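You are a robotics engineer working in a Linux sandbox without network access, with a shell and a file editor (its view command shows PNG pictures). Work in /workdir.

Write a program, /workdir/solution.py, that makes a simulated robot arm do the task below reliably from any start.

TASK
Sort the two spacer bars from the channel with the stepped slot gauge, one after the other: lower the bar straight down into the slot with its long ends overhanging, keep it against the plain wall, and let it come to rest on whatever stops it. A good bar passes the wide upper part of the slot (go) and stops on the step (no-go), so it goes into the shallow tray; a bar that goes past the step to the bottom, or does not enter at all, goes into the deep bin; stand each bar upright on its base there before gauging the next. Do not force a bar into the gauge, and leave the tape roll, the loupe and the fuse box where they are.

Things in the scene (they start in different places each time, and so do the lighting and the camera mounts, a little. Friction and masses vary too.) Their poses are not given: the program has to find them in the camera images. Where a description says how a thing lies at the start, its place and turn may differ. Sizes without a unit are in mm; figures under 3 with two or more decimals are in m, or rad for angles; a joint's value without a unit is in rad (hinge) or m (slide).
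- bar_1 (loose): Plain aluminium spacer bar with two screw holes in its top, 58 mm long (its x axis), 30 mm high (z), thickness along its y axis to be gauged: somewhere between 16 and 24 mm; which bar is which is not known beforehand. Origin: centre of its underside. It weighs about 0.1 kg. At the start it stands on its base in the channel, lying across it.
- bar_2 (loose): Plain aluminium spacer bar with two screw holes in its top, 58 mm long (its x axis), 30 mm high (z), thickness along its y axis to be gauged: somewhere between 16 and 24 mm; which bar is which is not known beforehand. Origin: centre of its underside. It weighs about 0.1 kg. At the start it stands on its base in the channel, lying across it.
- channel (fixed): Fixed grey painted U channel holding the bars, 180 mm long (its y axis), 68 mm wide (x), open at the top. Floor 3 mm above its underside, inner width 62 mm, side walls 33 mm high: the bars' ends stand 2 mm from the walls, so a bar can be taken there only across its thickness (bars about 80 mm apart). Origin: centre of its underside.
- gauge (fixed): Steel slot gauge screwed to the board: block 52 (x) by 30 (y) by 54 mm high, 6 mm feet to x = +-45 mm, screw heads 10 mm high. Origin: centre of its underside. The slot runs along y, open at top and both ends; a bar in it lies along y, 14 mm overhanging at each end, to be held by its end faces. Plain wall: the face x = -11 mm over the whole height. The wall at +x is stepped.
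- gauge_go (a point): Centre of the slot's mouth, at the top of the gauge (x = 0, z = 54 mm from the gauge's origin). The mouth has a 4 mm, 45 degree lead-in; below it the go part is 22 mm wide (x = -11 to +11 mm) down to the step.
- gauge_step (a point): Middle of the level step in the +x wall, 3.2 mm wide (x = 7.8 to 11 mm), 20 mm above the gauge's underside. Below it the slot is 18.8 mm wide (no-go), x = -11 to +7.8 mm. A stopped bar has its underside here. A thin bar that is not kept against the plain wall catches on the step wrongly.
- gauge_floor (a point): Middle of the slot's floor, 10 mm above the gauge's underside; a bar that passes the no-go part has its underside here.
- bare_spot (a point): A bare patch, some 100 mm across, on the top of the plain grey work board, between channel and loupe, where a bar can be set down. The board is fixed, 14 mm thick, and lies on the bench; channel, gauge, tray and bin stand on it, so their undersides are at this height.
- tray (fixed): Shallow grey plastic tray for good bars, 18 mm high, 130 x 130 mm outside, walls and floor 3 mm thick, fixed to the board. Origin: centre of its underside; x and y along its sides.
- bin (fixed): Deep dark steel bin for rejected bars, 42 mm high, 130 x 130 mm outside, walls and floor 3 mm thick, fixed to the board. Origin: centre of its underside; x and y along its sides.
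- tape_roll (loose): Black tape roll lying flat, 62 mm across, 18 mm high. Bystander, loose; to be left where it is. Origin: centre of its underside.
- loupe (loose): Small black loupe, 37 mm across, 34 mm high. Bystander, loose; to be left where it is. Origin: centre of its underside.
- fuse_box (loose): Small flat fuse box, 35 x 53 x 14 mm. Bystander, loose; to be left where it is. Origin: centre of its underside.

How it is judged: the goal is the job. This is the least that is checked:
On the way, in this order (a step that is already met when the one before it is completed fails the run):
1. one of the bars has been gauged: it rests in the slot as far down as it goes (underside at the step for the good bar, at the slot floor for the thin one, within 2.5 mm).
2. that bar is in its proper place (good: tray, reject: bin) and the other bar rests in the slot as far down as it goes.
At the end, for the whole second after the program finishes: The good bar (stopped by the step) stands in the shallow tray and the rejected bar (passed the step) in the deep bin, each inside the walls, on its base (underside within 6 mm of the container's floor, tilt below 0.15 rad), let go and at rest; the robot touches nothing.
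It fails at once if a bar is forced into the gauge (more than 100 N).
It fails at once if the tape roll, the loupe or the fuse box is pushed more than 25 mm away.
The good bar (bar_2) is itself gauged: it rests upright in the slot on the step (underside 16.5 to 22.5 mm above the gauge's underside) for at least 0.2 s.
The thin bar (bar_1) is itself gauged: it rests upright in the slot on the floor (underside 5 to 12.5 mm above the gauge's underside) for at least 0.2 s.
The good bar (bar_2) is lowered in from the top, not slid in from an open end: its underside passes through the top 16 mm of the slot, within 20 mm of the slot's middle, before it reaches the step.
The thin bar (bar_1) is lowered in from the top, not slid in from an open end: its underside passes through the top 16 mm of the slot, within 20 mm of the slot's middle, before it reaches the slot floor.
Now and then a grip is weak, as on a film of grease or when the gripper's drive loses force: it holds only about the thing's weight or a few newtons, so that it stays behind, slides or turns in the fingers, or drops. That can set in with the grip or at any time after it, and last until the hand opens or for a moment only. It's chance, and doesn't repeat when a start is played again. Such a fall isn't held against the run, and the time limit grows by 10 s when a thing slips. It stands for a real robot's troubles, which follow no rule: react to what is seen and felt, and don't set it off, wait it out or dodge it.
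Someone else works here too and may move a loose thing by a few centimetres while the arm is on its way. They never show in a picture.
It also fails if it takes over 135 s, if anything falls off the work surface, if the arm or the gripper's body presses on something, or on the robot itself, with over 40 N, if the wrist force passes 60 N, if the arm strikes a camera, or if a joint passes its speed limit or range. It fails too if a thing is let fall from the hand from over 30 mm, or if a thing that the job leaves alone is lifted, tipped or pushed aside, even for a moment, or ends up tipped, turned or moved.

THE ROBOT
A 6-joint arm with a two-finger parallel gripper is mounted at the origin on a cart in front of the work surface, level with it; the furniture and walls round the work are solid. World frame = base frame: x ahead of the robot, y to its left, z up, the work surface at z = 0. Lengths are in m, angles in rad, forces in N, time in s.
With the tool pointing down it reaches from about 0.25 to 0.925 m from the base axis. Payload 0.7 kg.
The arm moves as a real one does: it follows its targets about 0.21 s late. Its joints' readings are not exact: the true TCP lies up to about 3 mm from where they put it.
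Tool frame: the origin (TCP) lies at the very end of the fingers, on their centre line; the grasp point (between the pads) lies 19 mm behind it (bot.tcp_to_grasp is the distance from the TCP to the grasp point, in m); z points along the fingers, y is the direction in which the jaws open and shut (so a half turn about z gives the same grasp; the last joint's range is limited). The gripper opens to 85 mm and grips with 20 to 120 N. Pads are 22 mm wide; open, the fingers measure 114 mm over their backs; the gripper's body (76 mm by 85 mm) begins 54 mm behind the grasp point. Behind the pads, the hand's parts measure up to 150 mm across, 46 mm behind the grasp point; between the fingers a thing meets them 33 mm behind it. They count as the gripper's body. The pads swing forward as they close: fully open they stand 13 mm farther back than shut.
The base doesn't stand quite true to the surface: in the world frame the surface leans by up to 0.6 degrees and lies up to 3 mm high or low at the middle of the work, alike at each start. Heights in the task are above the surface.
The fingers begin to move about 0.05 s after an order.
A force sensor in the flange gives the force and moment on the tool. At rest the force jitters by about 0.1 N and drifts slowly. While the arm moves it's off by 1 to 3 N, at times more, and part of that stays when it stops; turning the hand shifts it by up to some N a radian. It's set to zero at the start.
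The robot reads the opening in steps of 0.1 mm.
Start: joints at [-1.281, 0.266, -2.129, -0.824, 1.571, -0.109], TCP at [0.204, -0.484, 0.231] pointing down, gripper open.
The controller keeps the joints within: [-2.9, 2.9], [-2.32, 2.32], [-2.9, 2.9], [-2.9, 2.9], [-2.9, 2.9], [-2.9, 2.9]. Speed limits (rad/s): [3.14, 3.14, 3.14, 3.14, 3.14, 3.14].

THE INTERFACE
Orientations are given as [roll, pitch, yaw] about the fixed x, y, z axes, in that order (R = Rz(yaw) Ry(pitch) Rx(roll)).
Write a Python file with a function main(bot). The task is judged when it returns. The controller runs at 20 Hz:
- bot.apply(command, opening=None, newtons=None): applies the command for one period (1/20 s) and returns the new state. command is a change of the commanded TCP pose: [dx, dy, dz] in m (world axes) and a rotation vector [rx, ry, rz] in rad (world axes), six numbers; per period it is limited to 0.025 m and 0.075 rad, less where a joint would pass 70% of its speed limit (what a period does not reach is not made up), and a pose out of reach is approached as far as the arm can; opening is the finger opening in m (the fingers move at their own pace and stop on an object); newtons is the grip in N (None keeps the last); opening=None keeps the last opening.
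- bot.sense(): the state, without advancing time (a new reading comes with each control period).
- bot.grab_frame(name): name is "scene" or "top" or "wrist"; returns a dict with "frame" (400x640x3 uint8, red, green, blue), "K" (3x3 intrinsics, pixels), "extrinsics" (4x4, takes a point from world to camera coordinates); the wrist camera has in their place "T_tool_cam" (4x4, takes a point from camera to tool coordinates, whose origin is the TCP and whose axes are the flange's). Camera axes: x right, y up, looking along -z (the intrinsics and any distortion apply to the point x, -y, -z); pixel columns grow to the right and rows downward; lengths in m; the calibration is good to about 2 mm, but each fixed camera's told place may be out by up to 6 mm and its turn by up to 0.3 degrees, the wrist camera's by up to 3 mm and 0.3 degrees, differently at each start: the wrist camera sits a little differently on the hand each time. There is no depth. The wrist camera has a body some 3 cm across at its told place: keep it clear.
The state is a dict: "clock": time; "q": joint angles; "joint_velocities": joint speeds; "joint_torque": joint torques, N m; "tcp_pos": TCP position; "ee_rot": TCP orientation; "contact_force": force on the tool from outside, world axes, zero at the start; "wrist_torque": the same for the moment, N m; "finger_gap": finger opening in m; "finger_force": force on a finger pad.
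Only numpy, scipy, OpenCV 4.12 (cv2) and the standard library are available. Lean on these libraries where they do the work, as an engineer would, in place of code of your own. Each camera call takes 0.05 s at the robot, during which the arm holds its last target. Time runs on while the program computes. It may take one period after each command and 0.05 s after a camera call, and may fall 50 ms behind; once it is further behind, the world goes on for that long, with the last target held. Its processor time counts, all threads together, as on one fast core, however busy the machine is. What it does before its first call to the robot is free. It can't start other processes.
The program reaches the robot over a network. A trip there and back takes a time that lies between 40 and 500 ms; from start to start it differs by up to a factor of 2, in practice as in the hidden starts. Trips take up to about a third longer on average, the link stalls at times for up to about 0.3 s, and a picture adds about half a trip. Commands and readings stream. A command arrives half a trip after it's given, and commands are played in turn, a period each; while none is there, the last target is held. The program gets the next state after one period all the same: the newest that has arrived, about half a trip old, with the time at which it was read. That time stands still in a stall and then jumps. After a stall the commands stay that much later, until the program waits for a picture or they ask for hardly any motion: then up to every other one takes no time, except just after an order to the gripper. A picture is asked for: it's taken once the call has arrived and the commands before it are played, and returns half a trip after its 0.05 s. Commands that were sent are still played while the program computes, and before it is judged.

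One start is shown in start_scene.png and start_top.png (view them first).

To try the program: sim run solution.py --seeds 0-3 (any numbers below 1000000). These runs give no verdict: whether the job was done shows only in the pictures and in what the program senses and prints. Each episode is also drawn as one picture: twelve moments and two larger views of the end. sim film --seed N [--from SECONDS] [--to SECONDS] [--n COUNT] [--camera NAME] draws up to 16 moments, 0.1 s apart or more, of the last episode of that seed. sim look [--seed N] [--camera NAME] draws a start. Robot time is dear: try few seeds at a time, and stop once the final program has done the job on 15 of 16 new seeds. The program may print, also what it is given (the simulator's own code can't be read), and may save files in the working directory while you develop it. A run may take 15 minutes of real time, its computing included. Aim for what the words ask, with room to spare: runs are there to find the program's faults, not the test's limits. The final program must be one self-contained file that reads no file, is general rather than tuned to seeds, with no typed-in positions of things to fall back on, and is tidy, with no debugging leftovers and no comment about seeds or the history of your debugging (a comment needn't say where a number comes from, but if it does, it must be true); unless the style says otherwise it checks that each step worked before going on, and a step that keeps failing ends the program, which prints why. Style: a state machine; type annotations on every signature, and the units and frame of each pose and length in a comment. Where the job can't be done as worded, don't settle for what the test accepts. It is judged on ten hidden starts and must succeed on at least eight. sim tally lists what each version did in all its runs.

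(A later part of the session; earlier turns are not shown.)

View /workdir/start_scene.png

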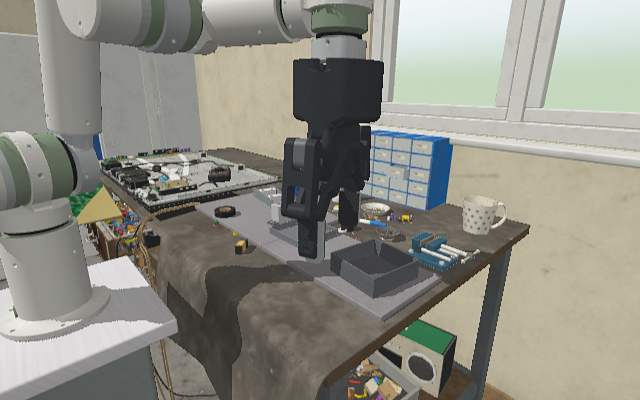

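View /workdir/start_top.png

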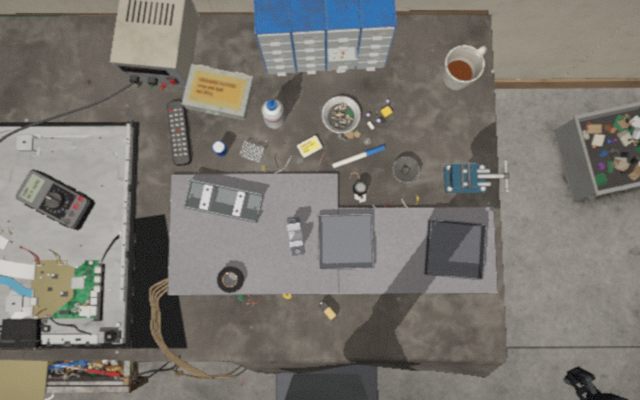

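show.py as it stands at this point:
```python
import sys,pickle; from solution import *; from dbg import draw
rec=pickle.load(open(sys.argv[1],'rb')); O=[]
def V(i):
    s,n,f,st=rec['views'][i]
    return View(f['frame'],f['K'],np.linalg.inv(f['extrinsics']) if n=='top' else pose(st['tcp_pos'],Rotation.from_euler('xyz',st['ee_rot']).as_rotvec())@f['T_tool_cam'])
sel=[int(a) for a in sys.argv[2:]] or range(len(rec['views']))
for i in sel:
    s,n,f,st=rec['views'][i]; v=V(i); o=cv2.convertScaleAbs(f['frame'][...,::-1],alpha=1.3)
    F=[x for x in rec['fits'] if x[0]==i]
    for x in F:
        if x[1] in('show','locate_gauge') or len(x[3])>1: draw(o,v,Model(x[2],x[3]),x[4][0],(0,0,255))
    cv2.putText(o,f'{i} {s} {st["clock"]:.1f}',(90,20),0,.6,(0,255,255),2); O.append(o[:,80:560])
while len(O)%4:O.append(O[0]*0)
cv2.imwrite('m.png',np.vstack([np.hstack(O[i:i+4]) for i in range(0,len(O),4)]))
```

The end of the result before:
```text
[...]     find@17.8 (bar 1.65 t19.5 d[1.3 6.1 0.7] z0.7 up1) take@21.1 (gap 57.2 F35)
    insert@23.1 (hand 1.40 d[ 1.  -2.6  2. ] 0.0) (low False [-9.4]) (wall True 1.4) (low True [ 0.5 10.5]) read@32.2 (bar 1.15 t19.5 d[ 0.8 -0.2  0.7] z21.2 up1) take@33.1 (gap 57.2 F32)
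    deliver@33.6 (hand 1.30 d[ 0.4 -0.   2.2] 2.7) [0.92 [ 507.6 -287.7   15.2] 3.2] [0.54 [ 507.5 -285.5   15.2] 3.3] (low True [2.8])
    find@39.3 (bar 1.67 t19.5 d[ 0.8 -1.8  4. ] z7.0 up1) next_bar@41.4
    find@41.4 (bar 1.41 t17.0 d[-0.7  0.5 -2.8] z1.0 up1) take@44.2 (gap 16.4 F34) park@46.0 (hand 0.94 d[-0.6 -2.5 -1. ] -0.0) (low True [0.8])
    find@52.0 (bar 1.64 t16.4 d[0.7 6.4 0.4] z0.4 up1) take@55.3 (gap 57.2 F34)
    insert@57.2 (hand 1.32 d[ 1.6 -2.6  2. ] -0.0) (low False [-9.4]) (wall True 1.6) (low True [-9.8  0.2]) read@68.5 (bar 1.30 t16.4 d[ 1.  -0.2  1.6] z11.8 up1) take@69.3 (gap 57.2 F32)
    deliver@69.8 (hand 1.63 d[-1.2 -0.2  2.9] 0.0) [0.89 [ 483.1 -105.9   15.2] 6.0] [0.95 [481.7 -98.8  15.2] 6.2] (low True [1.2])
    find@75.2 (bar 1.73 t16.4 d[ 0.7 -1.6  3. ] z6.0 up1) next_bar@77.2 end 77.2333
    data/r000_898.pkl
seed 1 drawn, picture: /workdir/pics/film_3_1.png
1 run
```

```bash
cd /workdir; python3 show.py data/r000*; cat > flog.py <<'E'
import sys,pickle,numpy as np
np.set_printoptions(precision=1,suppress=True,linewidth=200)
rec=pickle.load(open(sys.argv[1],'rb'));a,b=map(float,sys.argv[2:4]);k=int(sys.argv[4]) if len(sys.argv)>4 else 2
for s,p,st,z,o in rec['log'][::k]:
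    if a<st['clock']<b: print(s,round(st['clock'],2),p*1e3,(st['tcp_pos']-p)*1e3,st['contact_force']-z,round(st['finger_gap']*1e3,1),round(st['finger_force']))
E
python3 flog.py data/r000* 59 72 3
```

View /workdir/m.png

View /workdir/pics/film_3_1.png

```text
insert 59.08 [499.4  51.7  94.8] [2.1 6.9 0. ] [-0.3 -1.1 -1.2] 57.2 34
insert 59.66 [498.6  52.3  93. ] [0.2 0.4 1.8] [-0.2  0.2 -0.2] 57.2 34
insert 59.83 [497.5  50.   85.7] [1.3 2.5 9.1] [-0.2  0.2 -0.3] 57.2 34
insert 60.01 [497.3  49.5  83.9] [ 1.6  3.  11. ] [-0.6  0.2 -0.5] 57.2 34
insert 60.17 [497.3  49.5  79.5] [ 2.3  1.9 15. ] [-0.9 -0.4  0.3] 57.2 34
insert 60.26 [497.3  49.5  77.4] [ 1.4  0.9 13.2] [-0.6  0.   0.5] 57.2 34
insert 60.45 [497.3  49.5  76.7] [ 0.3 -0.3  7.8] [-1.1 -1.4  0.2] 57.2 34
insert 60.58 [497.3  49.5  76.1] [ 0.1 -0.4  4.9] [-0.8 -0.3  0. ] 57.2 34
insert 60.76 [497.3  49.5  75.6] [-0.1 -0.4  2.3] [-0.5 -0.1  0.1] 57.2 34
insert 60.9 [497.3  49.5  75.1] [-0.1 -0.4  1.9] [-0.7  0.2  0. ] 57.2 34
insert 61.06 [497.3  49.5  74.6] [-0.  -0.4  1.8] [-0.7 -0.3  0.2] 57.2 34
insert 61.22 [497.3  49.5  74. ] [-0.  -0.4  1.7] [-1.   0.   0.2] 57.2 34
insert 61.36 [497.3  49.5  73.5] [-0.1 -0.5  1.7] [-0.8 -0.5 -0. ] 57.2 34
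insert 61.51 [497.3  49.5  73. ] [-0.1 -0.5  1.7] [-0.7 -0.9  0.3] 57.2 34
insert 61.62 [497.3  49.5  72.5] [-0.1 -0.5  1.8] [-0.6 -0.2  0.3] 57.2 34
insert 61.81 [497.3  49.5  71.9] [-0.1 -0.5  1.6] [-0.5 -0.3  0.4] 57.2 34
insert 61.93 [497.3  49.5  71.4] [-0.1 -0.5  1.8] [-0.6 -0.   0.4] 57.2 34
insert 62.11 [497.3  49.5  69.6] [-0.1 -0.5  3. ] [-0.5 -0.5  0.3] 57.2 34
insert 62.25 [497.3  49.5  65.1] [-0.1 -0.5  7. ] [-0.5 -0.3  0.4] 57.2 34
insert 62.4 [497.3  49.5  64.9] [-0.1 -0.4  6.7] [-0.4 -0.5 -0.1] 57.2 34
insert 62.55 [497.3  49.5  64.9] [ 0.1 -0.5  5.1] [-0.4 -0.4  0.5] 57.2 34
insert 62.72 [497.3  49.5  64.9] [-0.2 -0.5  1.3] [-0.  -0.4  0.1] 57.2 34
insert 62.84 [497.1  49.5  64.9] [-0.  -0.5  0.2] [ 0.1 -0.4 -0.3] 57.2 34
insert 63.01 [496.6  49.6  64.9] [ 0.6 -0.6  0.1] [-0.2 -0.6 -0.1] 57.2 34
insert 63.17 [496.1  49.7  64.9] [ 1.2 -0.7  0.1] [ 0.  -0.7 -0.3] 57.2 34
insert 63.31 [495.6  49.8  64.9] [ 1.5 -0.8  0.1] [ 0.3 -0.8  0. ] 57.2 34
insert 63.43 [495.   50.   64.9] [ 1.6 -1.  -0. ] [-0.  -0.3 -0.3] 57.2 34
insert 63.61 [494.5  50.1  64.9] [ 1.5 -1.1 -0.1] [-0.1 -0.4 -0. ] 57.2 34
insert 63.77 [494.   50.2  64.9] [ 1.5 -1.2 -0.2] [ 0.4 -0.6 -0.2] 57.2 34
insert 63.91 [493.5  50.3  64.9] [ 2.  -1.3 -0.1] [ 1.9 -0.4 -0.3] 57.2 34
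insert 64.05 [493.4  50.3  64.9] [ 2.  -1.4  0. ] [ 4.1 -0.8 -0.7] 57.2 34
insert 64.22 [495.4  49.9  61.9] [-0.  -1.   3.2] [ 6.3 -1.5 -0.9] 57.2 34
insert 64.36 [495.5  49.9  57.4] [-0.2 -1.   7.8] [ 7.4 -1.4 -1.1] 57.2 34
insert 64.51 [495.6  49.8  52.9] [-0.3 -1.  12.3] [ 7.7 -2.1 -0.8] 57.2 34
insert 64.67 [495.6  49.8  48.8] [-0.2 -0.9 14.6] [ 5.1 -1.3  0.9] 57.2 34
insert 64.82 [495.6  49.8  47.2] [-0.2 -0.9 12. ] [ 4.4 -1.   2. ] 57.2 34
insert 64.92 [495.7  49.8  46.5] [-0.2 -0.9  9.4] [ 4.5 -1.4  1.3] 57.2 34
insert 65.12 [495.7  49.8  46. ] [-0.3 -0.9  4.2] [ 5.  -1.2  0.7] 57.2 34
insert 65.27 [495.7  49.8  45.5] [-0.3 -0.9  2.5] [ 4.7 -1.3  1.1] 57.2 34
insert 65.42 [495.8  49.8  45. ] [-0.3 -0.9  2. ] [ 4.8 -1.3  0.7] 57.2 34
insert 65.55 [495.8  49.8  44.4] [-0.4 -0.9  1.9] [ 4.2 -1.   0.8] 57.2 34
insert 65.72 [495.8  49.8  43.9] [-0.4 -0.9  1.8] [ 4.4 -0.9  0.8] 57.2 34
insert 65.87 [495.8  49.8  43.4] [-0.4 -0.9  1.8] [ 3.8 -1.1  1.2] 57.2 34
insert 66.02 [495.8  49.8  42.9] [-0.4 -0.9  1.8] [ 4.3 -1.6  0.9] 57.2 34
insert 66.14 [495.9  49.8  42.3] [-0.5 -0.9  1.9] [ 4.4 -1.2  1. ] 57.2 34
insert 66.32 [495.9  49.8  41.8] [-0.5 -0.9  1.7] [ 4.5 -1.4  1.2] 57.2 34
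insert 66.44 [495.9  49.8  41.3] [-0.5 -0.9  1.9] [ 4.3 -1.4  1.1] 57.2 34
insert 66.61 [495.9  49.8  39.5] [-0.5 -0.9  3. ] [ 4.2 -1.2  1.3] 57.2 34
insert 66.75 [496.   49.7  37.4] [-0.6 -0.9  4.6] [ 4.3 -1.1  1.1] 57.2 34
insert 66.91 [496.   49.7  36.7] [-0.6 -0.9  4.8] [ 4.1 -1.6  0.9] 57.2 34
insert 67.06 [496.   49.7  36.1] [-0.6 -0.9  3.8] [ 4.  -1.5  1.6] 57.2 34
insert 67.22 [496.   49.7  35.6] [-0.6 -0.9  2.3] [ 5.7 -1.5  1.5] 57.2 34
insert 67.35 [496.1  49.7  35.1] [-0.7 -0.9  1.9] [ 5.2 -1.7  1.2] 57.2 34
insert 67.49 [496.1  49.7  34.6] [-0.7 -0.8  1.8] [ 5.3 -1.7  1.4] 57.2 34
insert 67.67 [496.1  49.7  34. ] [-0.8 -0.8  1.7] [ 5.4 -1.9  1.3] 57.2 34
insert 67.82 [496.2  49.7  33.5] [-0.8 -0.8  1.7] [ 5.7 -1.5  1.1] 57.2 34
insert 67.96 [496.2  49.7  35.1] [-0.8 -0.8 -0. ] [-1.6 -1.4 10.5] 57.2 35
insert 68.08 [496.2  49.7  35.1] [-0.5 -0.8 -0.1] [-2.  -0.4 13.4] 57.2 35
insert 68.26 [496.2  49.7  35.1] [-0.3 -0.8 -0.2] [0.7 0.3 1. ] 57.8 14
insert 68.42 [496.2  49.7  35.1] [-1.2 -0.8 -1. ] [0.  0.2 1.3] 67.2 0
read 68.56 [496.2  49.7  35.1] [-1.6 -0.8 -1.3] [-0.5 -0.2  1.5] 67.2 0
read 68.72 [496.2  49.7  35.1] [-1.7 -0.7 -1.4] [-0.2 -0.5  1.2] 67.2 0
take 69.35 [496.2  49.7  35.1] [-0.4 -0.7 -0.6] [-1.  -0.7  1.7] 67.2 0
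take 69.5 [496.2  49.7  35.1] [-0.2 -0.7 -0.2] [-0.9 -0.3  1.5] 67.2 0
take 69.66 [496.2  49.7  35.1] [-0.1 -0.8 -0. ] [-2.2 -3.7  4.5] 57.9 3
take 69.78 [496.2  49.7  35.1] [ 0.2 -0.7  0.2] [-0.6 -0.3  0.9] 57.2 32
deliver 69.96 [496.2  49.7  40. ] [ 0.2 -0.7 -4.7] [-0.6 -0.3  0.9] 57.2 32
deliver 70.09 [496.2  49.7  55.8] [  0.2  -0.7 -20.5] [-0.4 -0.7  0.8] 57.2 32
deliver 70.25 [496.2  49.7  73.5] [ -0.2  -0.7 -37.6] [-0.8 -0.3 -0.6] 57.2 32
deliver 70.41 [496.2  49.7  89.3] [ -0.4  -0.7 -46. ] [-0.4  0.5 -0.7] 57.2 32
deliver 70.54 [496.2  49.7  94.2] [ -0.3  -0.7 -39.2] [ 0.  -0.4 -0.8] 57.2 32
deliver 70.69 [495.7  44.2  94.2] [  0.4   4.8 -23. ] [-0.1  0.1 -0.2] 57.2 32
deliver 70.85 [492.7   8.7  94.2] [ 3.9 40.3 -7.5] [-0.3 -0.1  0.1] 57.2 32
deliver 71.0 [488.5 -40.5  94.2] [ 7.9 89.5 -1.5] [-0.2 -0.2 -0.1] 57.2 32
deliver 71.15 [484.7 -84.2  94.2] [ 12.3 127.    0.2] [-0.3 -0.2 -0.1] 57.2 32
deliver 71.29 [483.5 -97.8  94.2] [ 12.4 111.9   0.5] [-1.6  0.4 -0.1] 57.2 32
deliver 71.45 [483.5 -97.8  94.2] [ 9.2 65.3  0.5] [ 0.2  1.8 -0.3] 57.2 32
deliver 71.61 [483.5 -97.8  94.2] [ 4.9 24.7  0.6] [ 0.5  0.5 -0.6] 57.2 32
```

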